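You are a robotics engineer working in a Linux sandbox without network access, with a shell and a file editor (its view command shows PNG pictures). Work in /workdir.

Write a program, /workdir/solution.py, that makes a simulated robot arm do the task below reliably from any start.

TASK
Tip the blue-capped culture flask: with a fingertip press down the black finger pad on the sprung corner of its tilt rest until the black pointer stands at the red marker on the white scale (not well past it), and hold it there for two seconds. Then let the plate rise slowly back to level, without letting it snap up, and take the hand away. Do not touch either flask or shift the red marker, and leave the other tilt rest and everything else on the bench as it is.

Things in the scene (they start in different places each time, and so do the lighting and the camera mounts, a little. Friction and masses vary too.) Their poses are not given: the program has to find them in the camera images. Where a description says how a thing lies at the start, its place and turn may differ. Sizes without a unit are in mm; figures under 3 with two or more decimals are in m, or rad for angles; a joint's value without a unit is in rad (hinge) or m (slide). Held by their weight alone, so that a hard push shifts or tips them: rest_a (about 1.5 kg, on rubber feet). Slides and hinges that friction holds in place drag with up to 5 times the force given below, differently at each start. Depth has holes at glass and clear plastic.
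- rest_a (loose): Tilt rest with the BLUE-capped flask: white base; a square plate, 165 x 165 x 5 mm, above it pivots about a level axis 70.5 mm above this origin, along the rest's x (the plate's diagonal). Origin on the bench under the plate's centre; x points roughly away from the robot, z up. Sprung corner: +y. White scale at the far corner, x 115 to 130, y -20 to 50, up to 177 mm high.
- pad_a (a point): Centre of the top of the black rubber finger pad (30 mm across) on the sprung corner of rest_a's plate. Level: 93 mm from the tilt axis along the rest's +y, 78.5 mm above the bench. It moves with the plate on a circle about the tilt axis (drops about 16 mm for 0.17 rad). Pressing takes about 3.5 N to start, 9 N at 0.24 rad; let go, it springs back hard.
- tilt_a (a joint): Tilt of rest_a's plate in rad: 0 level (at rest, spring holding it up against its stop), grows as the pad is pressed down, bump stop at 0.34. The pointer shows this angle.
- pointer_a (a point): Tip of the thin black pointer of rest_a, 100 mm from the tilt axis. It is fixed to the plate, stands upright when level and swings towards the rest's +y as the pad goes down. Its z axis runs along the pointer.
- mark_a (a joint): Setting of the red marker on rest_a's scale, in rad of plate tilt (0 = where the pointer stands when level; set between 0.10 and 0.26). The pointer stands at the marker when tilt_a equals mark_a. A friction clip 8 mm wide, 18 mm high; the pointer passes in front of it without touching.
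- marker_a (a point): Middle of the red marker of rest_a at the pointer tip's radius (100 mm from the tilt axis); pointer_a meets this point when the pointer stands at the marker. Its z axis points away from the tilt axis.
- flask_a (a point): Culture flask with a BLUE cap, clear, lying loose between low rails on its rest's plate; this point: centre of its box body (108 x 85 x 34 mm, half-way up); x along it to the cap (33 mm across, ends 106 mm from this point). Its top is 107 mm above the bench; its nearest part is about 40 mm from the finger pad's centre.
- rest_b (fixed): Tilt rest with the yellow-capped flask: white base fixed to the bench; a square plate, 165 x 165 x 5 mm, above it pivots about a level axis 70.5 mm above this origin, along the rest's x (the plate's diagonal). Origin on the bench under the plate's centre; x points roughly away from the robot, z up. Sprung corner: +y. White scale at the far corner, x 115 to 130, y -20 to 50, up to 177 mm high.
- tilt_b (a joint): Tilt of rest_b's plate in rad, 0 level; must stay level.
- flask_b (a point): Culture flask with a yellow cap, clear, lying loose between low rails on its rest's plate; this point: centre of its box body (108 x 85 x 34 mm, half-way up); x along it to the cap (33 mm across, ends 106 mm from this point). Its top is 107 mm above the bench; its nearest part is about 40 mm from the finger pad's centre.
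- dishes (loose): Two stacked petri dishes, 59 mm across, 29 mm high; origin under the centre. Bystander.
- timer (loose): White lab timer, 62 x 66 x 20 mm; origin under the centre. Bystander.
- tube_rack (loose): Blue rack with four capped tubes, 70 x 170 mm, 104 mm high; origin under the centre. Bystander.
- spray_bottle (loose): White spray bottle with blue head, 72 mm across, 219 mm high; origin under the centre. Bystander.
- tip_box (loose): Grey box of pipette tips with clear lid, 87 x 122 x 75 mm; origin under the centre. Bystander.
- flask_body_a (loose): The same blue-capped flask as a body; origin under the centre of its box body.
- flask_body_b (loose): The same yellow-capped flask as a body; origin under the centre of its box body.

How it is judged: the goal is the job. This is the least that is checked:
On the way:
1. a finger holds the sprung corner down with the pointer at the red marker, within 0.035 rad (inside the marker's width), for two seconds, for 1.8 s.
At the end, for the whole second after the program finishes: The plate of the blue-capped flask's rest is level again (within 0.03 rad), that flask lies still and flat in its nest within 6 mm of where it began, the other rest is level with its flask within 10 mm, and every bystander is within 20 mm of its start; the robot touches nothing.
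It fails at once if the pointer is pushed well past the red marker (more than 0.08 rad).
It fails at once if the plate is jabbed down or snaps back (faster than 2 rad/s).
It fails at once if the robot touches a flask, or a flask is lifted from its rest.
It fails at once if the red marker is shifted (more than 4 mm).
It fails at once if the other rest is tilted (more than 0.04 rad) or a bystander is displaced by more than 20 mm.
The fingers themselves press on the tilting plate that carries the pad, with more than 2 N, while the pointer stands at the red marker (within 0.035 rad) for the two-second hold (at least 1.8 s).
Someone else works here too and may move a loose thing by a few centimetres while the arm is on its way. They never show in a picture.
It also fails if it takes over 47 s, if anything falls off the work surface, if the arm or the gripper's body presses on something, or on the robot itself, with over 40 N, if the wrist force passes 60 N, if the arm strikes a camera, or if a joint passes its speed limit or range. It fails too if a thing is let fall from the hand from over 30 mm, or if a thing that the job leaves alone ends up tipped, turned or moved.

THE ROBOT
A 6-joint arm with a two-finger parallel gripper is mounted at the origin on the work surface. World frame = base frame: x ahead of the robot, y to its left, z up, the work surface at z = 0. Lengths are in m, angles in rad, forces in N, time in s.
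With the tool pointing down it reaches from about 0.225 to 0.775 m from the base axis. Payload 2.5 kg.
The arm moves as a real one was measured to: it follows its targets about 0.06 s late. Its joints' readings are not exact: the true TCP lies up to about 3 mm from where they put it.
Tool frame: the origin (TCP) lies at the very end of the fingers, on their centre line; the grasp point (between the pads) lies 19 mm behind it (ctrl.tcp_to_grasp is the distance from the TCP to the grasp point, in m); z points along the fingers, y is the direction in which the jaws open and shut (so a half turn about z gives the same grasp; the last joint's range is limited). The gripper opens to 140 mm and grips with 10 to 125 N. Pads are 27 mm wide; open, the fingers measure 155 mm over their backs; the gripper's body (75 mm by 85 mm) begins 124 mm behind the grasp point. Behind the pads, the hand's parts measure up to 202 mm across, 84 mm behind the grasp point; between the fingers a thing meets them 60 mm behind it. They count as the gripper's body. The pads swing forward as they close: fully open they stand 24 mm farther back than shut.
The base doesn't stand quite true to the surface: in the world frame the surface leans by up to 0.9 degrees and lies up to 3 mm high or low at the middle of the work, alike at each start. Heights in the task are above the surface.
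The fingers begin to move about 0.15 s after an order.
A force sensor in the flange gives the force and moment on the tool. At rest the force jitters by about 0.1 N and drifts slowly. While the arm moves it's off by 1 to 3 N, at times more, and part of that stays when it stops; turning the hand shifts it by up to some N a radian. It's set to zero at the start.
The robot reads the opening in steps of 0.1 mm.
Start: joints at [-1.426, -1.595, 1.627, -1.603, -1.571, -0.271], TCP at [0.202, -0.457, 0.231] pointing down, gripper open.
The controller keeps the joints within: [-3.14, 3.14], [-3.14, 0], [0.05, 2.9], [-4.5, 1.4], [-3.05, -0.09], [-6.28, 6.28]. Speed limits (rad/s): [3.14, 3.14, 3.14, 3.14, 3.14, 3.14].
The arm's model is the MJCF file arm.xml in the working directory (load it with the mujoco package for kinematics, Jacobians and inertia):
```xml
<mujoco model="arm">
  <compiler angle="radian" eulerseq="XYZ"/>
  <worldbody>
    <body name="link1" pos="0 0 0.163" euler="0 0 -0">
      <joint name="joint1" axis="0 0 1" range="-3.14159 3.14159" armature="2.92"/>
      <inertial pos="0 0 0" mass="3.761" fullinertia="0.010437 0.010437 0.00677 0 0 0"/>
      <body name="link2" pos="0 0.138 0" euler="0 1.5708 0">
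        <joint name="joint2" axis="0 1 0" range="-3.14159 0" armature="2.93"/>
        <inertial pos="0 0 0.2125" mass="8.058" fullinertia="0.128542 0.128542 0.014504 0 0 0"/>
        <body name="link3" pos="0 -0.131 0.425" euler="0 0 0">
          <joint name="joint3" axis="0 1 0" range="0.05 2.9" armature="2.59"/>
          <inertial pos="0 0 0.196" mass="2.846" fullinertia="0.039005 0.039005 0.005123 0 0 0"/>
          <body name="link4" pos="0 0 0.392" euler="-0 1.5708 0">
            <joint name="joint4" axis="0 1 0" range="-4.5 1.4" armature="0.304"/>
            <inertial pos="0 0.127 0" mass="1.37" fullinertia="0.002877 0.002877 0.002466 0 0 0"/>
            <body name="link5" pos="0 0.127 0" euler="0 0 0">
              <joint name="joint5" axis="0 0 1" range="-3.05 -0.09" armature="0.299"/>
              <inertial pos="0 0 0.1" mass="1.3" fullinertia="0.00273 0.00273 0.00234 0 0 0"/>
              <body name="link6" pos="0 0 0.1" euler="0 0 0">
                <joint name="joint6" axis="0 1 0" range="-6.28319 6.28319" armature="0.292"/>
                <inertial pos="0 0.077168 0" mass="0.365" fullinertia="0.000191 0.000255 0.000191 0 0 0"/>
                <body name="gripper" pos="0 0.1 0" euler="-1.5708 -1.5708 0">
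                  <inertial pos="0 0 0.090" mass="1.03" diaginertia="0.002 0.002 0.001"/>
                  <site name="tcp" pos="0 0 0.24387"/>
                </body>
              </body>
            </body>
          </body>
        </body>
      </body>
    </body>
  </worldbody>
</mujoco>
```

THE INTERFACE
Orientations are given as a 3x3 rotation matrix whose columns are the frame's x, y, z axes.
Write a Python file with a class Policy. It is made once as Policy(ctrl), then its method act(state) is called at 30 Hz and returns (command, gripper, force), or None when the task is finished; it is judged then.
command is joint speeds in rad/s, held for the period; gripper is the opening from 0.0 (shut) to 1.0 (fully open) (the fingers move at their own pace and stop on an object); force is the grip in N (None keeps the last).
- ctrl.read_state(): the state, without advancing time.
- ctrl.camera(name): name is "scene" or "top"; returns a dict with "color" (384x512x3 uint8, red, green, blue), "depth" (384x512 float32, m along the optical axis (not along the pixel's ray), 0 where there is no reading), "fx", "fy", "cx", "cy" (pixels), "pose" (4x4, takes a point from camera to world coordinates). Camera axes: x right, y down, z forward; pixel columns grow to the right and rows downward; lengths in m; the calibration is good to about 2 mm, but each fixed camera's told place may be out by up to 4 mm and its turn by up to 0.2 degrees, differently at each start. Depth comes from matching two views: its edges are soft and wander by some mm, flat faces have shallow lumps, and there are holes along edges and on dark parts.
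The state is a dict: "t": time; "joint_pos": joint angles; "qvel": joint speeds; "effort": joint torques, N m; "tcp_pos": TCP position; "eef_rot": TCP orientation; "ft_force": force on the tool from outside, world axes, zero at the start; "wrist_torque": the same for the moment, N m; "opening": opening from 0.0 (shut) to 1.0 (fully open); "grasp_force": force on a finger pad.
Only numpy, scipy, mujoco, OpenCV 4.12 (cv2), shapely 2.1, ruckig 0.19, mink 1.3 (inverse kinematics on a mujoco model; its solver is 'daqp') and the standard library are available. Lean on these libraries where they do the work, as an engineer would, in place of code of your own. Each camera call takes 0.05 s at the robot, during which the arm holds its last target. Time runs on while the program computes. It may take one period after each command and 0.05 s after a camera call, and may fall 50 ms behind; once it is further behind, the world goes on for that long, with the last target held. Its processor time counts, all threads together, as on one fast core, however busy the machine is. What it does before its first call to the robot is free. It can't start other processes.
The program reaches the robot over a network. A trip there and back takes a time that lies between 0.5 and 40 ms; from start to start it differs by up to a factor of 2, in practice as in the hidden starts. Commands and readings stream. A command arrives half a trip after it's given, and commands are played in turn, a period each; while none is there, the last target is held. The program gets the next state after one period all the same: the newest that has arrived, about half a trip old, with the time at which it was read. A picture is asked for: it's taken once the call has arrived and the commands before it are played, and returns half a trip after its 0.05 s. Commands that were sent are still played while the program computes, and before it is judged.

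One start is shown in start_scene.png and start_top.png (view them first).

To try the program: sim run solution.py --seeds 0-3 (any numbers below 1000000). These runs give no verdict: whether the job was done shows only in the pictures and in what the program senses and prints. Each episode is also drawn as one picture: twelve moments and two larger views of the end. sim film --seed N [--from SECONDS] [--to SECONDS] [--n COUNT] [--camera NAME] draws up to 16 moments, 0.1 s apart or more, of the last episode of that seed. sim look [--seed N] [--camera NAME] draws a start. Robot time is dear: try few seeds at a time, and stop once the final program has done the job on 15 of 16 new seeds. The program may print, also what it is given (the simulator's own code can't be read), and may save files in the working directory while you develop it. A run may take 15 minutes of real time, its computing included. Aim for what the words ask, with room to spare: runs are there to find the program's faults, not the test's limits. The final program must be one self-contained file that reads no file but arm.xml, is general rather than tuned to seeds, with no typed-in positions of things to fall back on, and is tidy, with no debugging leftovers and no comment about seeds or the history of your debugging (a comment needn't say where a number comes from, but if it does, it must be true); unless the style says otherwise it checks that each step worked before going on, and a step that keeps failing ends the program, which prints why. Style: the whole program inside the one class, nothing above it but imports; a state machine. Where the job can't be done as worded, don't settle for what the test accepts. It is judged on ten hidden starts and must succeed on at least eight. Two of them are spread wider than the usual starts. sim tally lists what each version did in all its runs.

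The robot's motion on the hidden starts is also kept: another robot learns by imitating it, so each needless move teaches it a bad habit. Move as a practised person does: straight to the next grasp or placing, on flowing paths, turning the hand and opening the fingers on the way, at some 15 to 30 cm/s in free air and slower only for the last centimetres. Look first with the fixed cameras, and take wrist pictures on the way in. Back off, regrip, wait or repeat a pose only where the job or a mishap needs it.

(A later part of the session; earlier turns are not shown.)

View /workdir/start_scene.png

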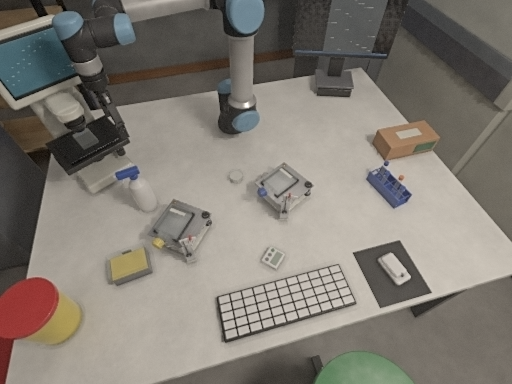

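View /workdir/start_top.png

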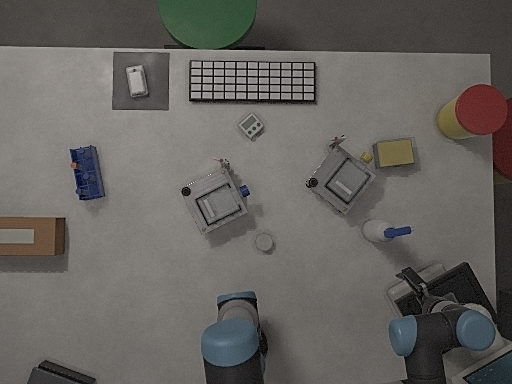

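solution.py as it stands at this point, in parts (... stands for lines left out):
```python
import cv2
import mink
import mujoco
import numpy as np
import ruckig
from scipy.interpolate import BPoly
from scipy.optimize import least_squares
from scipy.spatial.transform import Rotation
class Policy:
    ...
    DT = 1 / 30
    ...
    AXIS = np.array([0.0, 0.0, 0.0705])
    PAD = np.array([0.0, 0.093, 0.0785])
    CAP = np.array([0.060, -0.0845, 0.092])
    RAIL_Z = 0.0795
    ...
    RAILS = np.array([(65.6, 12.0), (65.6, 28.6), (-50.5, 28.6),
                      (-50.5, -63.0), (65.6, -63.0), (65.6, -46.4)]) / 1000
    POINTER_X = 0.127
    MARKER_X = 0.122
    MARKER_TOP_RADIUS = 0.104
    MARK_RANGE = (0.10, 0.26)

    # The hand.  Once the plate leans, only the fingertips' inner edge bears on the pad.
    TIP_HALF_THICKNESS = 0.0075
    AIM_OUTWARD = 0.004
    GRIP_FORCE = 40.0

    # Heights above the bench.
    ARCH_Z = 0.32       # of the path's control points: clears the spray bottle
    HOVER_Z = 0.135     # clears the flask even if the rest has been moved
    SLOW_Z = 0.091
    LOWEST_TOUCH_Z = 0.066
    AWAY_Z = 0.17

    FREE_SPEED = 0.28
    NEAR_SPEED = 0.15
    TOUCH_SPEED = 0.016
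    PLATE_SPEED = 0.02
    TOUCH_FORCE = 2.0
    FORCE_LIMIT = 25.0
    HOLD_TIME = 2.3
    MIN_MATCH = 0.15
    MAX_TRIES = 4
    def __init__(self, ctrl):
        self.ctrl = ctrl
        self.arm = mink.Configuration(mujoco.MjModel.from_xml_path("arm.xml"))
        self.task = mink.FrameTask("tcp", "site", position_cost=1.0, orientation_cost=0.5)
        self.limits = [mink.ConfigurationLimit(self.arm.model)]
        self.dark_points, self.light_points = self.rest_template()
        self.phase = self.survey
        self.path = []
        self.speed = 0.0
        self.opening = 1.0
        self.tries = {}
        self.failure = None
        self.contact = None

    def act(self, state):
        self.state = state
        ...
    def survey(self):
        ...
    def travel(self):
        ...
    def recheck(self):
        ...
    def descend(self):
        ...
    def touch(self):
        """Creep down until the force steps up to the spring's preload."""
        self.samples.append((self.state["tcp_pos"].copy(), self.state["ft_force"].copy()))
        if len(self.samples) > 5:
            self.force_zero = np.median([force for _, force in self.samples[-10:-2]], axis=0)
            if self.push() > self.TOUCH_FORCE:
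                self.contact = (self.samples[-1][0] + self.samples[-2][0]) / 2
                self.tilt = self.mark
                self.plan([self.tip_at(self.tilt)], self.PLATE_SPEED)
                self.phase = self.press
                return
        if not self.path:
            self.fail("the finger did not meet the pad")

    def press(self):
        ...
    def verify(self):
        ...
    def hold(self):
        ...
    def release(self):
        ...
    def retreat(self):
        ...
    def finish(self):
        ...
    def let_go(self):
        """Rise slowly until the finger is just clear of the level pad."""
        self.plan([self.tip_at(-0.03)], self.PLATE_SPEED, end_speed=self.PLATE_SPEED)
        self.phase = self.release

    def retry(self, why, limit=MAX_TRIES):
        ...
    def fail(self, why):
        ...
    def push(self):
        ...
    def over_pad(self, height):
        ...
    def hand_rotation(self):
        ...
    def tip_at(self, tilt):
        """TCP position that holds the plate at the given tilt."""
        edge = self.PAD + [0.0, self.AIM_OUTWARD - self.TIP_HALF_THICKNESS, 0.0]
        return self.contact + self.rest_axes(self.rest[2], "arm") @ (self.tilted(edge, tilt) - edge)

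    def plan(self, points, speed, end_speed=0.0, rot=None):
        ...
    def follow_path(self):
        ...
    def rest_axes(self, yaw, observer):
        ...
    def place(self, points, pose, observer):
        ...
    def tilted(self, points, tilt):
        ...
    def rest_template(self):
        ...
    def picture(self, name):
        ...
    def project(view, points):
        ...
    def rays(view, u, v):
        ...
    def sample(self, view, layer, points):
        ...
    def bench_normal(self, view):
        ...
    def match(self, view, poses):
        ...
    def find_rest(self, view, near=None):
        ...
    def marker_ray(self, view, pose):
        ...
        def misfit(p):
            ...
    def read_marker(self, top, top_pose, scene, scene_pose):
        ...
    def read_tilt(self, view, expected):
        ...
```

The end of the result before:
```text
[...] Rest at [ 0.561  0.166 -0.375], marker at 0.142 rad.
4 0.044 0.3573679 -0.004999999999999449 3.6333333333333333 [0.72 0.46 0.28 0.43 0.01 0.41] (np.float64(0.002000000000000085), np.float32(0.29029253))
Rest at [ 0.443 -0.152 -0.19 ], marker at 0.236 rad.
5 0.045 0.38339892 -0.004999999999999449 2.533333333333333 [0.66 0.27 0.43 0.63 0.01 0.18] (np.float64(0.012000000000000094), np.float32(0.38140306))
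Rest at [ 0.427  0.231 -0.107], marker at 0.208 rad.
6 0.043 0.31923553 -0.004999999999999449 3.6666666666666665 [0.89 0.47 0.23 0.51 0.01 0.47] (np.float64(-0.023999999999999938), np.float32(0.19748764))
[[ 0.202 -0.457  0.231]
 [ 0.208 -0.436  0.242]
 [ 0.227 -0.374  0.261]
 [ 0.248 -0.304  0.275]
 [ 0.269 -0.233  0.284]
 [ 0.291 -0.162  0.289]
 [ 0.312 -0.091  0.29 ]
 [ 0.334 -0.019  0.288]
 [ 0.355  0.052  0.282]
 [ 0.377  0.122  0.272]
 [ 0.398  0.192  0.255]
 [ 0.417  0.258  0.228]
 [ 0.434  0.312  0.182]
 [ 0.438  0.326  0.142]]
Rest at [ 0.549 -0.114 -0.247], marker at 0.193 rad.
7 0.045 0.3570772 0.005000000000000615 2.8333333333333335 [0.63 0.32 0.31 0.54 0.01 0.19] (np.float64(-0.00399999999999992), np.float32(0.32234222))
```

```bash
cd /workdir; cat solution.py dbg.py > dev.py; sim run dev.py --seeds 1-3; ls pics
```

```text
seed 1: ran (10.56 s)
  peaks (forces smoothed over 0.04 s; joint_speed as a share of its limit): {'wrist_N': 8.37, 'joint_speed': 0.22}
  printed:
    Rest at [ 0.457 -0.135  0.407], marker at 0.178 rad.
    reading (np.float64(0.18640451842826186), np.float32(0.35020274)) (np.float64(0.0180000000000001), np.float32(0.2827366)) 8.082386004323437
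    reading (np.float64(0.0180000000000001), np.float32(0.28024518))
    Done.
    data/r457_-135.pkl
seed 2: ran (11.47 s)
  peaks (forces smoothed over 0.04 s; joint_speed as a share of its limit): {'wrist_N': 8.74, 'joint_speed': 0.25}
  printed:
    Rest at [ 0.446  0.085 -0.367], marker at 0.197 rad.
    reading (np.float64(0.173123290014734), np.float32(0.33898586)) (np.float64(-0.01399999999999993), np.float32(0.32855707)) 8.373850803676014
    reading (np.float64(-0.01399999999999993), np.float32(0.32604152))
    Done.
    data/r446_85.pkl
seed 3: ran (11.16 s)
  peaks (forces smoothed over 0.04 s; joint_speed as a share of its limit): {'wrist_N': 11.33, 'joint_speed': 0.2}
  printed:
    Rest at [ 0.467 -0.224  0.072], marker at 0.260 rad.
    reading (np.float64(0.2680000000000001), np.float32(0.39656842)) (np.float64(0.00800000000000009), np.float32(0.372531)) 10.230287386465172
    reading (np.float64(0.00800000000000009), np.float32(0.36756152))
    Done.
    data/r467_-224.pkl
seed 1 drawn, picture: /workdir/pics/film_11_1.png
seed 2 drawn, picture: /workdir/pics/film_11_2.png
seed 3 drawn, picture: /workdir/pics/film_11_3.png
3 run
M.png
all_scene.png
all_top.png
film_11_1.png
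film_11_2.png
film_11_3.png
h.png
look_1.png
raw.png
sc.png
z_scene.png
z_top.png
```

View /workdir/pics/film_11_3.png

```bash
cd /workdir; cat > tr.py <<'E'
import pickle,sys,numpy as np
np.set_printoptions(precision=2,suppress=True,linewidth=200)
d=pickle.load(open(sys.argv[1],'rb'));c=d['contact']
for i,l in enumerate(d['log']):
    if l['ph'] in('travel','hold','retreat') and i%8: continue
    if l['ph'] in('press','release') and i%2: continue
    print('%.2f %-8s'%(l['t'],l['ph']),(l['ref']-c)*1e3,(l['tcp_pos']-c)*1e3,l['ft_force'],'%.2f %.0fms'%(l['opening'],l['cpu']*1e3))
print(c)
E
python tr.py data/r467_-224.pkl
```

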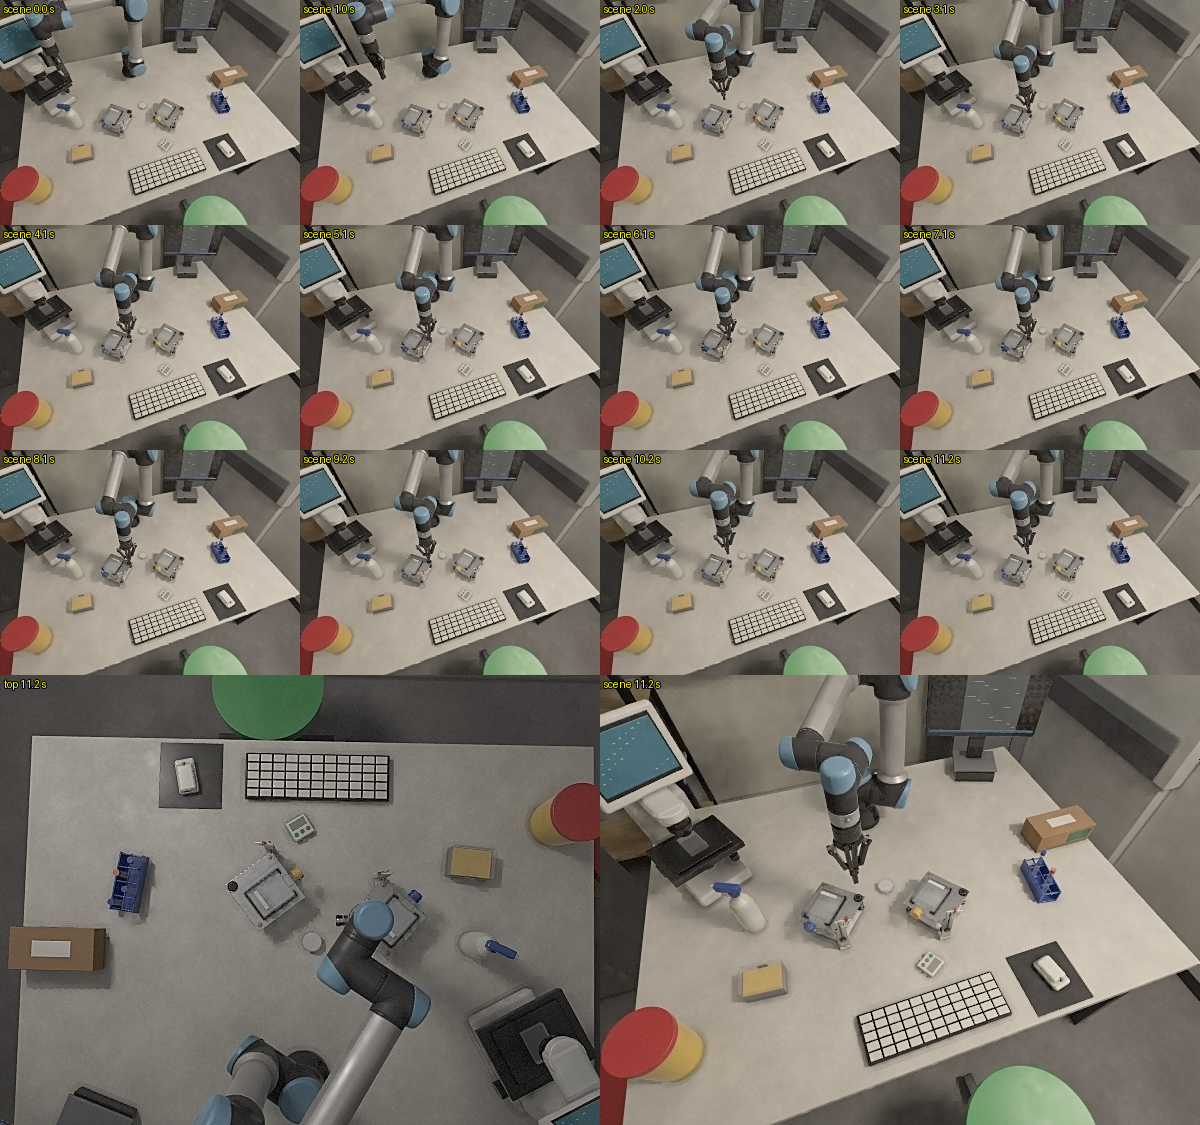

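```text
0.00 travel   [-258.31 -329.69  155.86] [-258.32 -329.71  155.84] [0. 0. 0.] 1.00 72ms
0.38 travel   [-249.51 -318.49  168.4 ] [-255.04 -325.31  160.93] [-0.92 -0.92 -2.23] 0.81 0ms
0.64 travel   [-214.18 -273.61  196.28] [-228.68 -292.1   187.25] [-0.06  0.08  0.86] 0.33 0ms
0.91 travel   [-169.03 -216.31  211.1 ] [-184.52 -236.18  207.73] [-0.24  1.6  -0.56] 0.00 0ms
1.18 travel   [-122.95 -157.81  212.11] [-138.55 -177.84  213.26] [-0.52  0.18 -0.05] 0.00 0ms
1.44 travel   [ -77.62 -100.2   199.16] [ -92.75 -119.68  205.32] [0.04 0.38 0.83] 0.00 0ms
1.71 travel   [-36.03 -47.2  167.96] [-49.34 -64.47 181.08] [-0.17  0.36  1.23] 0.00 0ms
1.98 travel   [ -6.7   -9.52 112.3 ] [-14.32 -19.71 133.93] [-1.02 -0.2   0.84] 0.00 0ms
2.24 travel   [-0.03 -0.64 65.1 ] [-0.79 -1.33 76.26] [-1.39  0.56 -0.7 ] 0.00 0ms
2.48 descend  [ 0.05 -0.48 58.61] [-0.1  -0.37 58.76] [-1.77 -0.07 -0.85] 0.00 12ms
2.56 descend  [ 0.05 -0.47 58.39] [-0.   -0.45 58.55] [-2.05  0.16 -0.23] 0.00 0ms
2.59 descend  [ 0.05 -0.47 57.81] [ 0.02 -0.47 58.56] [-2.15  0.04 -0.41] 0.00 0ms
2.62 descend  [ 0.05 -0.46 56.67] [ 0.06 -0.48 58.47] [-1.63  0.31 -0.21] 0.00 0ms
2.66 descend  [ 0.04 -0.44 54.81] [ 0.1  -0.51 58.15] [-2.03  0.04  0.07] 0.00 1ms
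2.69 descend  [ 0.04 -0.42 52.18] [ 0.16 -0.53 57.42] [-1.86 -0.07 -0.08] 0.00 0ms
2.73 descend  [ 0.04 -0.4  48.84] [ 0.17 -0.52 56.03] [-1.66  0.37  0.46] 0.00 0ms
2.76 descend  [ 0.03 -0.36 44.98] [ 0.23 -0.55 54.02] [-1.97  0.29  1.26] 0.00 0ms
2.79 descend  [ 0.03 -0.33 40.78] [ 0.26 -0.55 51.26] [-1.67 -0.77  0.73] 0.00 0ms
2.83 descend  [ 0.02 -0.29 36.42] [ 0.25 -0.52 47.79] [-2.09  0.63  0.71] 0.00 0ms
2.86 descend  [ 0.02 -0.26 32.1 ] [ 0.22 -0.47 43.9 ] [-1.72 -0.29  0.27] 0.00 0ms
2.89 descend  [ 0.02 -0.23 27.98] [ 0.17 -0.41 39.68] [-2.56  0.13 -0.58] 0.00 1ms
2.92 descend  [ 0.01 -0.2  24.27] [ 0.11 -0.34 35.35] [-2.25 -0.09 -0.92] 0.00 0ms
2.96 descend  [ 0.01 -0.17 21.13] [ 0.04 -0.28 31.08] [-1.6  -0.27 -0.86] 0.00 0ms
2.99 descend  [ 0.01 -0.15 18.74] [-0.03 -0.19 27.07] [-2.16  0.11 -0.8 ] 0.00 0ms
3.02 descend  [ 0.   -0.14 17.07] [-0.1  -0.14 23.52] [-2.21 -0.41 -0.83] 0.00 1ms
3.06 descend  [ 0.   -0.13 15.95] [-0.16 -0.07 20.56] [-2.66 -0.19 -1.26] 0.00 0ms
3.09 descend  [ 0.   -0.12 15.2 ] [-0.19 -0.04 18.37] [-3.32  0.04 -1.21] 0.00 0ms
3.12 descend  [ 0.   -0.12 14.64] [-0.2  -0.03 16.77] [-2.71  0.4  -1.06] 0.00 0ms
3.16 touch    [ 0.   -0.11 14.11] [-0.12 -0.07 15.75] [-2.27  0.07 -0.9 ] 0.00 0ms
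3.19 touch    [ 0.   -0.11 13.58] [-0.11 -0.06 14.98] [-2.24  0.19 -0.75] 0.00 0ms
3.23 touch    [ 0.   -0.1  13.06] [-0.08 -0.07 14.4 ] [-1.88 -0.35  0.06] 0.00 0ms
3.26 touch    [ 0.   -0.1  12.53] [-0.04 -0.1  13.9 ] [-1.99 -0.13 -0.12] 0.00 0ms
3.29 touch    [-0.  -0.1 12. ] [-0.03 -0.11 13.4 ] [-2.27 -0.21 -0.33] 0.00 0ms
3.33 touch    [-0.   -0.09 11.47] [-0.01 -0.11 12.89] [-2.19 -0.04 -0.18] 0.00 0ms
3.36 touch    [-0.   -0.09 10.94] [-0.   -0.1  12.38] [-2.19 -0.4  -0.48] 0.00 0ms
3.39 touch    [-0.   -0.08 10.41] [-0.   -0.1  11.85] [-2.56 -0.24 -0.33] 0.00 0ms
3.42 touch    [-0.   -0.08  9.88] [-0.   -0.1  11.33] [-2.47  0.18 -0.41] 0.00 0ms
3.46 touch    [-0.   -0.07  9.35] [-0.   -0.09 10.79] [-2.47  0.01 -0.31] 0.00 0ms
3.49 touch    [-0.   -0.07  8.83] [-0.01 -0.09 10.27] [-1.98 -0.16  0.11] 0.00 0ms
3.52 touch    [-0.   -0.07  8.3 ] [-0.01 -0.08  9.75] [-2.07 -0.07 -0.35] 0.00 0ms
3.56 touch    [-0.   -0.06  7.77] [-0.   -0.08  9.21] [-2.36  0.2   0.13] 0.00 0ms
3.59 touch    [-0.01 -0.06  7.24] [-0.01 -0.08  8.69] [-2.13  0.12 -0.14] 0.00 0ms
3.62 touch    [-0.01 -0.05  6.71] [-0.01 -0.06  8.15] [-2.22 -0.06 -0.62] 0.00 0ms
3.66 touch    [-0.01 -0.05  6.18] [-0.01 -0.06  7.63] [-2.33  0.02 -0.08] 0.00 0ms
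3.69 touch    [-0.01 -0.04  5.65] [-0.02 -0.06  7.1 ] [-2.43  0.36 -0.34] 0.00 0ms
3.73 touch    [-0.01 -0.04  5.13] [-0.01 -0.06  6.57] [-2.2   0.54 -0.05] 0.00 0ms
3.76 touch    [-0.01 -0.03  4.6 ] [-0.   -0.05  6.05] [-2.24  0.36 -0.11] 0.00 0ms
3.79 touch    [-0.01 -0.03  4.07] [-0.01 -0.05  5.52] [-1.84  0.33 -0.22] 0.00 0ms
3.83 touch    [-0.01 -0.03  3.54] [-0.01 -0.05  4.99] [-2.03  0.22 -0.35] 0.00 1ms
3.86 touch    [-0.01 -0.02  3.01] [-0.01 -0.03  4.46] [-2.76  0.6  -0.38] 0.00 0ms
3.89 touch    [-0.01 -0.02  2.48] [-0.01 -0.03  3.93] [-2.15  0.53 -0.06] 0.00 0ms
3.92 touch    [-0.01 -0.01  1.95] [-0.01 -0.03  3.4 ] [-1.72  0.62  0.17] 0.00 0ms
3.96 touch    [-0.01 -0.01  1.42] [-0.   -0.03  2.87] [-1.93  0.28 -0.09] 0.00 0ms
3.99 touch    [-0.01 -0.    0.9 ] [-0.01 -0.03  2.34] [-1.77  0.14 -0.4 ] 0.00 0ms
4.03 touch    [-0.01 -0.    0.37] [-0.01 -0.03  1.82] [-1.95 -0.02 -0.19] 0.00 0ms
4.06 touch    [-0.01  0.   -0.16] [-0.01 -0.02  1.29] [-2.08 -0.2   0.1 ] 0.00 0ms
4.09 touch    [-0.01  0.01 -0.69] [-0.01 -0.01  0.76] [-2.35  0.4   0.41] 0.00 0ms
4.12 touch    [-0.01  0.01 -1.22] [-0.02 -0.01  0.23] [-2.56  0.19  1.58] 0.00 0ms
4.16 press    [-0.01 -0.01 -1.79] [ 0.02  0.01 -0.23] [-3.41  1.05  3.95] 0.00 0ms
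4.22 press    [-0.01 -0.05 -3.11] [ 0.02  0.02 -1.23] [-3.57  1.87  4.7 ] -0.00 0ms
4.29 press    [-0.01 -0.1  -4.45] [ 0.03  0.02 -2.44] [-3.54  2.25  5.04] -0.00 0ms
4.36 press    [-0.   -0.15 -5.79] [ 0.02  0.03 -3.77] [-4.27  1.94  5.29] -0.00 0ms
4.42 press    [ 0.   -0.19 -7.13] [ 0.02  0.06 -5.12] [-4.71  3.32  5.86] -0.00 0ms
4.49 press    [ 0.01 -0.24 -8.47] [ 0.02  0.07 -6.46] [-4.75  3.78  6.51] -0.00 0ms
4.56 press    [ 0.01 -0.29 -9.81] [ 0.02  0.07 -7.8 ] [-4.96  4.14  6.03] -0.00 0ms
4.62 press    [  0.01  -0.33 -11.15] [ 0.01  0.06 -9.14] [-5.23  4.67  6.87] -0.00 0ms
4.69 press    [  0.02  -0.38 -12.49] [  0.02   0.02 -10.47] [-4.95  4.7   7.14] -0.00 0ms
4.76 press    [  0.02  -0.43 -13.83] [  0.02  -0.01 -11.79] [-5.42  5.06  6.77] -0.00 0ms
4.83 press    [  0.02  -0.48 -15.17] [  0.02  -0.05 -13.13] [-5.61  5.13  7.7 ] -0.00 0ms
4.89 press    [  0.03  -0.52 -16.51] [  0.03  -0.11 -14.46] [-5.31  5.2   7.71] -0.00 0ms
4.96 press    [  0.03  -0.57 -17.85] [  0.04  -0.19 -15.78] [-5.84  4.28  7.91] -0.00 0ms
5.03 press    [  0.03  -0.62 -19.19] [  0.05  -0.28 -17.08] [-5.36  4.    8.11] -0.00 0ms
5.09 press    [  0.04  -0.66 -20.53] [  0.06  -0.38 -18.41] [-5.52  3.42  9.01] -0.00 0ms
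5.16 press    [  0.04  -0.71 -21.87] [  0.07  -0.47 -19.72] [-5.84  3.09  8.99] -0.00 1ms
5.22 press    [  0.04  -0.75 -23.03] [  0.08  -0.61 -21.02] [-6.27  2.7   9.48] -0.00 0ms
5.29 press    [  0.04  -0.76 -23.28] [  0.08  -0.72 -22.23] [-5.86  2.65  9.37] -0.00 0ms
5.36 press    [  0.04  -0.76 -23.28] [  0.09  -0.79 -22.81] [-5.98  2.35  9.99] -0.00 0ms
5.42 press    [  0.04  -0.76 -23.28] [  0.09  -0.8  -22.89] [-6.52  2.71 10.12] -0.00 0ms
5.54 hold     [  0.04  -0.76 -23.28] [  0.09  -0.8  -22.87] [-6.16  2.24  9.88] -0.00 0ms
5.81 hold     [  0.04  -0.76 -23.28] [  0.09  -0.79 -22.87] [-6.34  2.35  9.98] -0.00 0ms
6.08 hold     [  0.04  -0.76 -23.28] [  0.11  -0.81 -22.86] [-6.24  2.23 10.06] -0.00 0ms
6.34 hold     [  0.04  -0.76 -23.28] [  0.11  -0.8  -22.86] [-6.18  2.34  9.96] -0.00 0ms
6.61 hold     [  0.04  -0.76 -23.28] [  0.1   -0.8  -22.87] [-6.36  2.51  9.65] -0.00 0ms
6.88 hold     [  0.04  -0.76 -23.28] [  0.1   -0.8  -22.87] [-6.33  2.53 10.03] -0.00 0ms
7.14 hold     [  0.04  -0.76 -23.28] [  0.1   -0.81 -22.86] [-6.57  2.73  9.85] -0.00 0ms
7.41 hold     [  0.04  -0.76 -23.28] [  0.1   -0.8  -22.87] [-6.14  2.69  9.72] -0.00 0ms
7.61 release  [  0.04  -0.76 -23.25] [  0.1   -0.8  -22.87] [-6.12  2.54  9.81] -0.00 0ms
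7.67 release  [  0.04  -0.75 -22.54] [  0.1   -0.81 -22.84] [-6.1   2.55  9.85] -0.00 0ms
7.74 release  [  0.04  -0.72 -21.23] [  0.05  -0.74 -22.45] [-6.07  2.49  9.24] -0.00 1ms
7.81 release  [  0.04  -0.7  -19.9 ] [  0.05  -0.64 -21.36] [-6.55  2.81  9.15] -0.00 0ms
7.88 release  [  0.04  -0.68 -18.57] [  0.05  -0.51 -20.08] [-5.99  3.74  9.11] -0.00 1ms
7.94 release  [  0.04  -0.65 -17.24] [  0.04  -0.39 -18.77] [-6.2   4.49  8.52] -0.00 0ms
8.01 release  [  0.04  -0.63 -15.92] [  0.03  -0.29 -17.48] [-5.81  4.81  7.77] -0.00 0ms
8.07 release  [  0.04  -0.61 -14.59] [  0.02  -0.21 -16.18] [-5.42  5.04  7.64] -0.00 0ms
8.14 release  [  0.04  -0.58 -13.26] [  0.02  -0.14 -14.87] [-5.71  5.36  7.21] -0.00 0ms
8.21 release  [  0.04  -0.56 -11.93] [  0.01  -0.08 -13.58] [-5.94  5.06  6.22] -0.00 0ms
8.28 release  [  0.03  -0.54 -10.6 ] [  0.01  -0.04 -12.26] [-5.72  6.    6.55] -0.00 0ms
8.34 release  [ 0.03 -0.51 -9.28] [  0.01   0.01 -10.94] [-5.13  5.17  6.29] -0.00 0ms
8.41 release  [ 0.03 -0.49 -7.95] [-0.01  0.04 -9.63] [-4.71  4.84  5.91] -0.00 0ms
8.47 release  [ 0.03 -0.47 -6.62] [ 0.    0.04 -8.31] [-4.98  5.15  5.79] -0.00 0ms
8.54 release  [ 0.03 -0.44 -5.29] [ 0.01  0.04 -6.98] [-4.73  4.85  5.15] -0.00 0ms
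8.61 release  [ 0.03 -0.42 -3.96] [ 0.    0.04 -5.66] [-4.26  4.72  4.49] -0.00 0ms
8.68 release  [ 0.03 -0.4  -2.63] [ 0.01  0.01 -4.32] [-4.38  4.57  4.71] -0.00 0ms
8.74 release  [ 0.03 -0.37 -1.31] [ 0.01 -0.02 -3.  ] [-4.38  4.34  4.15] -0.00 1ms
8.81 release  [ 0.03 -0.35  0.02] [-0.   -0.06 -1.68] [-4.05  2.82  3.88] -0.00 0ms
8.88 release  [ 0.02 -0.32  1.35] [ 0.03 -0.17 -0.32] [-3.9   1.3   3.08] -0.00 0ms
8.94 release  [ 0.02 -0.3   2.68] [ 0.05 -0.3   0.96] [-1.82  0.23 -0.68] 0.00 0ms
9.01 retreat  [ 0.02 -0.31  4.28] [ 0.02 -0.31  2.22] [-1.77  0.01 -0.92] 0.00 0ms
9.28 retreat  [ 0.04 -0.46 34.57] [-0.21 -0.28 18.91] [-2.9  -0.32 -2.02] 0.00 0ms
9.54 retreat  [ 0.08 -0.71 83.47] [ 0.21 -0.72 69.77] [-1.89 -0.27  0.68] 0.00 0ms
9.81          [ 0.08 -0.76 93.64] [ 0.25 -0.86 93.56] [-2.2   0.03 -0.3 ] 0.00 5ms
[ 0.46 -0.13  0.08]
```

```bash
cd /workdir; cat > hv.py <<'E'
import pickle,sys,numpy as np,cv2
from solution import Policy
cols=[]
for f in sys.argv[2:]:
    d=pickle.load(open(f,'rb'));p=Policy(None);p.__dict__.update(d)
    lv=[v for ph,t,v in d['pics'] if ph=='recheck'][-1];hs=[v for ph,t,v in d['pics'] if ph in('verify','hold')]
    if not hs: continue
    hv=hs[-1];Y,Z=np.meshgrid(np.arange(-.02,.05,.0004),np.arange(.195,.055,-.0004))
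    r=[p.sample(v,'color',p.place(np.stack([Y*0+.125,Y,Z],-1),p.seen,'scene')) for v in(lv,hv)]
    u,v=p.project(hv,p.place([0.02,.02,.09],p.seen,'scene')).astype(int)
    z=cv2.resize(hv['color'][v-45:v+35,u-40:u+40],(350,350),interpolation=cv2.INTER_CUBIC)
    im=np.vstack([np.hstack(r)[:350,:350],z])[...,::-1];im=np.clip(im*(170/np.percentile(im,80)),0,255).astype('u1').copy()
    cv2.putText(im,f[5:-4]+' %.3f'%p.mark,(5,690),0,.6,(0,255,255),2);cols.append(im)
while len(cols)>5 and len(cols)%5: cols.append(cols[0]*0)
cv2.imwrite(sys.argv[1],np.vstack([np.hstack(cols[i:i+5]) for i in range(0,len(cols),5)]))
E
python hv.py pics/hv.png data/r*.pkl
```

View /workdir/pics/hv.png

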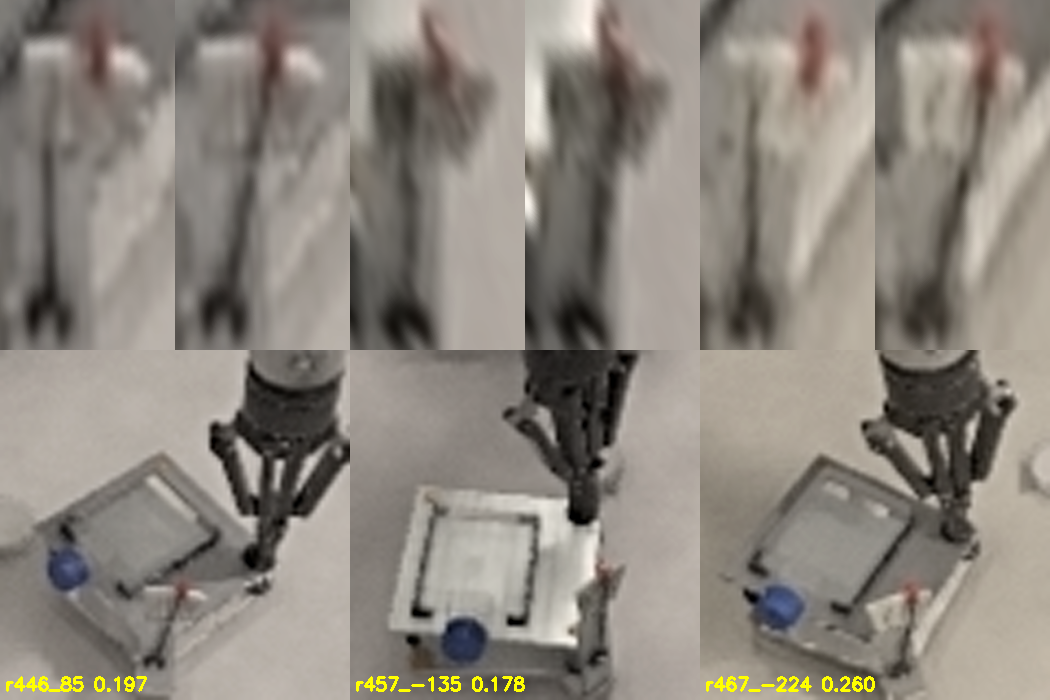

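```bash
cd /workdir; python - <<'E'
s=open('solution.py').read()
def rep(a,b):
    global s
    assert s.count(a)==1,a
    s=s.replace(a,b)
rep('''    GRIP_FORCE = 40.0
''','''    GRIP_FORCE = 40.0
    GIVE = 0.0005       # of the arm and the rubber pad under the spring's load
''')
rep('''                self.tilt = self.mark
                self.plan([self.tip_at(self.tilt)], self.PLATE_SPEED)
                self.phase = self.press
                return
''','''                self.swing(self.mark)
                self.phase = self.press
                return
''')
rep('''        self.plan([self.tip_at(-0.03)], self.PLATE_SPEED, end_speed=self.PLATE_SPEED)
''','''        self.swing(-0.035, end_speed=self.PLATE_SPEED)
''')
rep('''        return self.contact + self.rest_axes(self.rest[2], "arm") @ (self.tilted(edge, tilt) - edge)
''','''        offset = self.tilted(edge, tilt) - edge - [0.0, 0.0, self.GIVE]
        return self.contact + self.rest_axes(self.rest[2], "arm") @ offset

    def swing(self, tilt, end_speed=0.0):
        """Plan a move to the given tilt that follows the pad's circle, so as not to drag the rest."""
        first, middle, last = (self.tip_at(a) for a in (self.tilt, (self.tilt + tilt) / 2, tilt))
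        bulge = 2 * middle - first - last
        self.plan([(self.pos + last) / 2 + bulge, last], self.PLATE_SPEED, end_speed)
        self.tilt = tilt
''')
rep('''        self.contact = None

''','''        self.contact = None
        self.tilt = 0.0

''')
open('solution.py','w').write(s)
E
cat solution.py dbg.py > dev.py; sim run dev.py --seeds 0,6,8,9,10,11 | grep -v drawn
```

```text
seed 0: ran (11.62 s)
  peaks (forces smoothed over 0.04 s; joint_speed as a share of its limit): {'wrist_N': 7.14, 'joint_speed': 0.25}
  printed:
    Rest at [ 0.531  0.272 -0.433], marker at 0.132 rad.
    reading (np.float64(0.14230767108227654), np.float32(0.17109282)) (np.float64(-0.06199999999999997), np.float32(0.2048011)) 6.410004812128719
    reading (np.float64(0.006000000000000089), np.float32(0.19925788))
    Done.
    data/r531_272.pkl
seed 6: ran (12.06 s)
  peaks (forces smoothed over 0.04 s; joint_speed as a share of its limit): {'wrist_N': 9.47, 'joint_speed': 0.28}
  printed:
    Rest at [ 0.427  0.231 -0.107], marker at 0.210 rad.
    reading (np.float64(0.19365914440911114), np.float32(0.2162659)) (np.float64(-0.021999999999999936), np.float32(0.2033927)) 8.65787711516668
    reading (np.float64(-0.01599999999999993), np.float32(0.19628276))
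    Done.
    data/r427_231.pkl
seed 8: ran (11.53 s)
  peaks (forces smoothed over 0.04 s; joint_speed as a share of its limit): {'wrist_N': 8.34, 'joint_speed': 0.28}
  printed:
    Rest at [0.492 0.246 0.26 ], marker at 0.150 rad.
    reading (np.float64(0.12005628707748936), np.float32(0.1741735)) (np.float64(-0.019999999999999934), np.float32(0.15811191)) 7.567564563591456
    reading (np.float64(-0.019999999999999934), np.float32(0.16179515))
    Done.
    data/r492_246.pkl
seed 9: ran (11.32 s)
  peaks (forces smoothed over 0.04 s; joint_speed as a share of its limit): {'wrist_N': 10.01, 'joint_speed': 0.23}
  printed:
    Rest at [ 0.467 -0.063  0.254], marker at 0.229 rad.
    reading (np.float64(0.2471530777534905), np.float32(0.27309835)) (np.float64(-0.0019999999999999185), np.float32(0.40412152)) 9.296785223075616
    reading (np.float64(0.0180000000000001), np.float32(0.3262386))
    Done.
    data/r467_-63.pkl
seed 10: ran (12.39 s)
  peaks (forces smoothed over 0.04 s; joint_speed as a share of its limit): {'wrist_N': 9.76, 'joint_speed': 0.22}
  printed:
    Rest at [ 0.588  0.159 -0.31 ], marker at 0.242 rad.
    reading (np.float64(0.21392274962431204), np.float32(0.2046264)) (np.float64(-0.0019999999999999185), np.float32(0.14024472)) 9.64272883338911
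    reading (np.float64(-0.0019999999999999185), np.float32(0.15748559))
    Done.
    data/r588_159.pkl
seed 11: ran (12.16 s)
  peaks (forces smoothed over 0.04 s; joint_speed as a share of its limit): {'wrist_N': 9.82, 'joint_speed': 0.26}
  printed:
    Rest at [ 0.482  0.244 -0.423], marker at 0.213 rad.
    reading (np.float64(0.21695324280075817), np.float32(0.30015942)) (np.float64(0.006000000000000089), np.float32(0.38172436)) 9.609853174788952
    reading (np.float64(0.006000000000000089), np.float32(0.37577957))
    Done.
    data/r482_244.pkl
6 run
```

```bash
cd /workdir; python hv.py pics/hv.png data/r531_272.pkl data/r427_231.pkl data/r492_246.pkl data/r467_-63.pkl data/r588_159.pkl data/r482_244.pkl
cat > df.py <<'E'
import pickle,sys,numpy as np,cv2
ims=[]
for f in sys.argv[1:]:
    d=pickle.load(open(f,'rb'));g=lambda n:[v for ph,t,v in d['pics'] if ph==n and v['name']=='scene'][-1]['color'].mean(2)
    ims.append(np.clip(np.dstack([g('survey'),g('recheck'),g('finish')])*1.2,0,255).astype('u1')[100:330,60:460])
    print(f,[l['ft_force'].round(1) for l in d['log'] if l['ph']=='press'][::8])
while len(ims)%3: ims.append(ims[0]*0)
cv2.imwrite('pics/df.png',np.vstack([np.hstack(ims[i:i+3]) for i in range(0,len(ims),3)]))
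E
python df.py data/r*.pkl
```

View /workdir/pics/hv.png

View /workdir/pics/df.png

```text
data/r427_231.pkl [array([-6.2, -0.7,  4.5]), array([-7.3, -0.9,  5.7]), array([-8. , -1. ,  6.6]), array([-8.5, -1.6,  8.8]), array([-9.2, -2.3,  8.8])]
data/r446_85.pkl [array([-0. ,  1.6,  2.9]), array([-1.5,  3.1,  5.1]), array([-2.4,  3.4,  7. ]), array([-2.7,  1.9,  8.3])]
data/r457_-135.pkl [array([0.4, 9.4, 3.5]), array([-1. , 10.7,  5.6]), array([-1.4, 11.1,  6.7]), array([-1.7,  9.8,  7.9])]
data/r467_-224.pkl [array([-3.4,  1. ,  4. ]), array([-4.7,  3.3,  5.9]), array([-4.9,  4.7,  7.1]), array([-5.8,  4.3,  7.9]), array([-6.3,  2.7,  9.5])]
data/r467_-63.pkl [array([-3.1,  4.8,  3.9]), array([-4.1,  4.4,  5.7]), array([-5. ,  4.4,  6.5]), array([-5.4,  3.9,  7.9]), array([-5.9,  4.1,  8.8])]
data/r482_244.pkl [array([ 1.1, -0.1,  4. ]), array([-0.2, -1. ,  5.4]), array([-0.6, -0.5,  7.1]), array([-0.9, -1.5,  8.4]), array([-1.3, -0.8,  9.7])]
data/r492_246.pkl [array([8.8, 1.3, 2.5]), array([7. , 0.3, 5.1]), array([ 6.1, -0.4,  6.9]), array([ 6.2, -0.3,  8. ])]
data/r531_272.pkl [array([-6.4, -1.3,  3.9]), array([-7.9, -1.2,  5.1]), array([-9.1, -2.2,  6.4])]
data/r588_159.pkl [array([-1. , -1.8,  3.7]), array([-2.1, -2.6,  4.7]), array([-2. , -2.5,  5.9]), array([-3.1, -3.6,  7.3]), array([-3.4, -3.2,  9.3])]
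```

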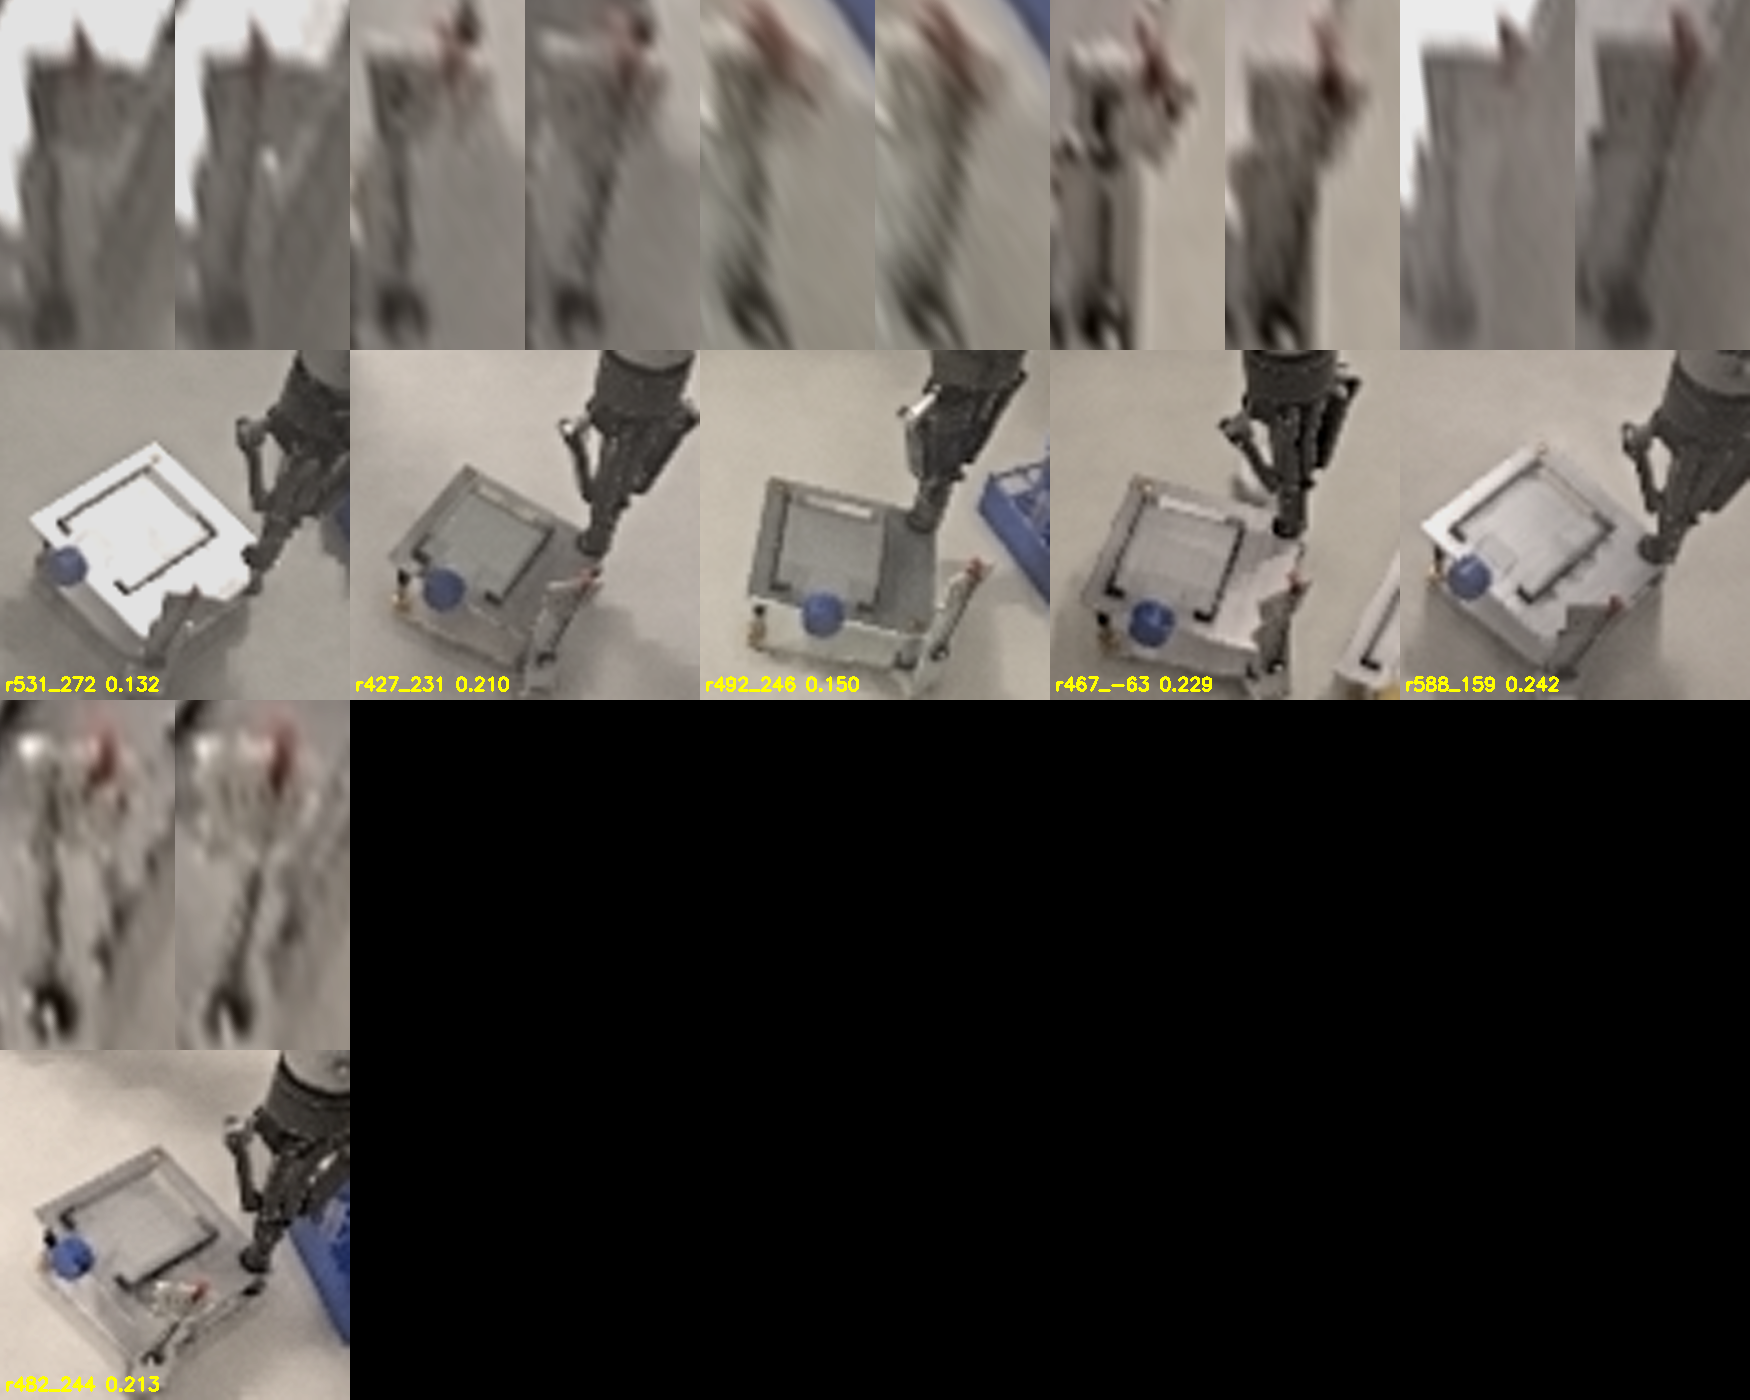

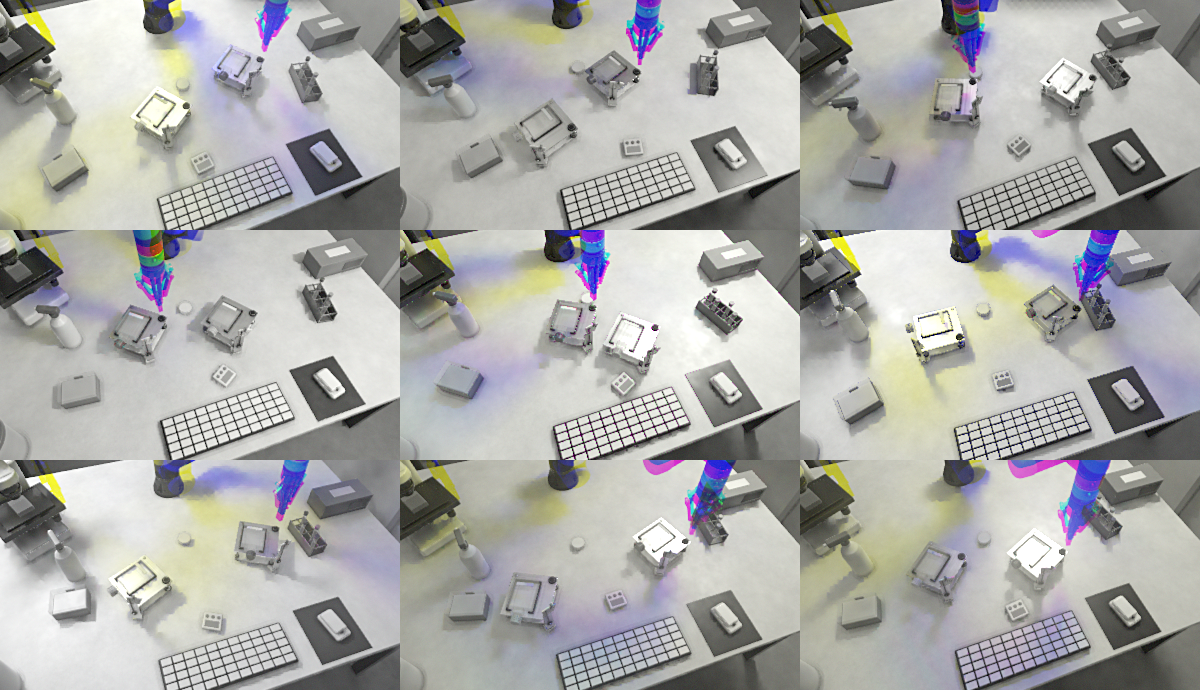

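```bash
cd /workdir; cat > est.py <<'E'
import pickle,sys,glob,numpy as np,cv2
from solution import Policy
np.set_printoptions(precision=3,suppress=True,linewidth=200)
for f in sorted(glob.glob('data/r*.pkl')):
    d=pickle.load(open(f,'rb'))
    class C:
        def camera(s,n): return s.v
    c=C();p=Policy(c);p.__dict__.update(d)
    def pic(ph):
        c.v=[v for a,t,v in d['pics'] if a==ph and v['name']=='scene'][-1];return p.picture('scene')
    S,L,H,F=[pic(a) for a in('survey','recheck','verify','finish')]
    sh=[]
    for v in(S,H,F):
        W=np.eye(2,3,dtype='f4');cv2.findTransformECC(L['grey'][250:350,200:420].copy(),v['grey'][250:350,200:420].copy(),W,cv2.MOTION_TRANSLATION);sh.append(W[:,2])
    def ridge(v,ex,layer='grey',sg=1):
        an=ex+np.arange(-.1,.1,.002);r=np.arange(.03,.09,.002);y,z=np.outer(np.sin(an),r),.0705+np.outer(np.cos(an),r)
        l,m,rr=(np.log(p.sample(v,layer,p.place(np.stack([y*0+.127,y+s,z],-1),p.seen,'scene')))*sg for s in(-.005,0,.005))
        k=((l+rr)/2-m-.3*abs(l-rr)).mean(1);return an[k.argmax()],k.max()
    H['ratio']=(H['grey']+5)/(L['grey']+5)
    def rails(v,ex,pose):
        an=ex+np.arange(-.1,.1,.002);P=p.dark_points[:-14]
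        k=p.sample(v,'dark',p.place(np.array([p.tilted(P,a) for a in an]),pose,'scene')).mean(1);return an[k.argmax()]
    def cap(v,a):
        u0,v0=p.project(v,p.place(p.tilted(p.CAP,a),p.seen,'scene')).round().astype(int);vv,uu=np.mgrid[v0-10:v0+11,u0-10:u0+11];w=v['blue'][vv,uu];w=w-np.median(w);w=np.clip(w-.3*w.max(),0,.4*w.max())
        return np.array([(w*uu).sum(),(w*vv).sum()])/w.sum()
    an=np.arange(-.05,.36,.001);tr=p.project(L,p.place(np.array([p.tilted(p.CAP,a) for a in an]),p.seen,'scene'));tr-=tr[50]
    def ct(dv): e=np.linalg.norm(tr-dv,axis=1);return an[e.argmin()],e.min()
    pl=p.find_rest(L,near=p.seen)
    print(f[5:-4].ljust(9),'%.3f'%p.mark,'ridge',np.array([ridge(H,p.mark)[0]-ridge(L,0)[0]-p.mark,ridge(H,p.mark,'ratio')[0]-ridge(H,0,'ratio',-1)[0]-p.mark]),'rails %.3f'%(rails(H,p.mark,pl)-rails(L,0,pl)-p.mark),'cap',np.array(ct(cap(H,p.mark)-cap(L,0)-sh[1]))-[p.mark,0],'fin',np.array(ct(cap(F,0)-cap(L,0)-sh[2])),'shift',np.ravel(sh).round(2),'%.2f'%p.score,(pl-p.seen-[0,0,p.scene_yaw_error]))
E
python est.py
```

```text
r427_231  0.210 ridge [0.006 0.02 ] rails 0.010 cap [0.006 0.161] fin [0.008 0.023] shift [-0.    0.02  0.02 -0.01 -0.01 -0.  ] 0.32 [-0.    -0.    -0.005]
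r446_85   0.197 ridge [-0.012 -0.006] rails -0.004 cap [-0.019  0.02 ] fin [0.003 0.02 ] shift [-0.  0. -0.  0.  0. -0.] 0.34 [-0.001 -0.    -0.009]
r457_-135 0.178 ridge [-0.016 -0.004] rails 0.014 cap [-0.053  0.406] fin [0.001 0.047] shift [ 0.01 -0.02  0.   -0.   -0.   -0.  ] 0.34 [-0.     0.001  0.007]
r467_-224 0.260 ridge [-0.002  0.   ] rails -0.016 cap [0.032 0.38 ] fin [0.026 0.33 ] shift [ 0. -0.  0. -0.  0. -0.] 0.35 [ 0.     0.    -0.002]
r467_-63  0.229 ridge [0.006 0.002] rails 0.010 cap [0.014 0.25 ] fin [0.015 0.294] shift [ 0.01 -0.01  0.01 -0.    0.01 -0.  ] 0.31 [ 0.001  0.    -0.004]
r482_244  0.213 ridge [-0.004 -0.002] rails -0.006 cap [0.013 0.174] fin [0.022 0.498] shift [-0.01  0.   -0.   -0.03 -0.01  0.  ] 0.40 [ 0.     0.001 -0.012]
r492_246  0.150 ridge [-0.008  0.012] rails -0.022 cap [0.02  0.208] fin [0.    0.025] shift [ 0.01 -0.   -0.    0.   -0.   -0.  ] 0.26 [0.    0.    0.001]
r531_272  0.132 ridge [0.034 0.002] rails 0.002 cap [-0.     0.286] fin [0.001 0.009] shift [-0.03  0.03  0.   -0.01 -0.03  0.02] 0.37 [0. 0. 0.]
r588_159  0.242 ridge [-0.034 -0.03 ] rails -0.008 cap [-0.007  0.375] fin [0.005 0.013] shift [-0.02  0.01 -0.    0.   -0.01  0.02] 0.32 [0. 0. 0.]
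```

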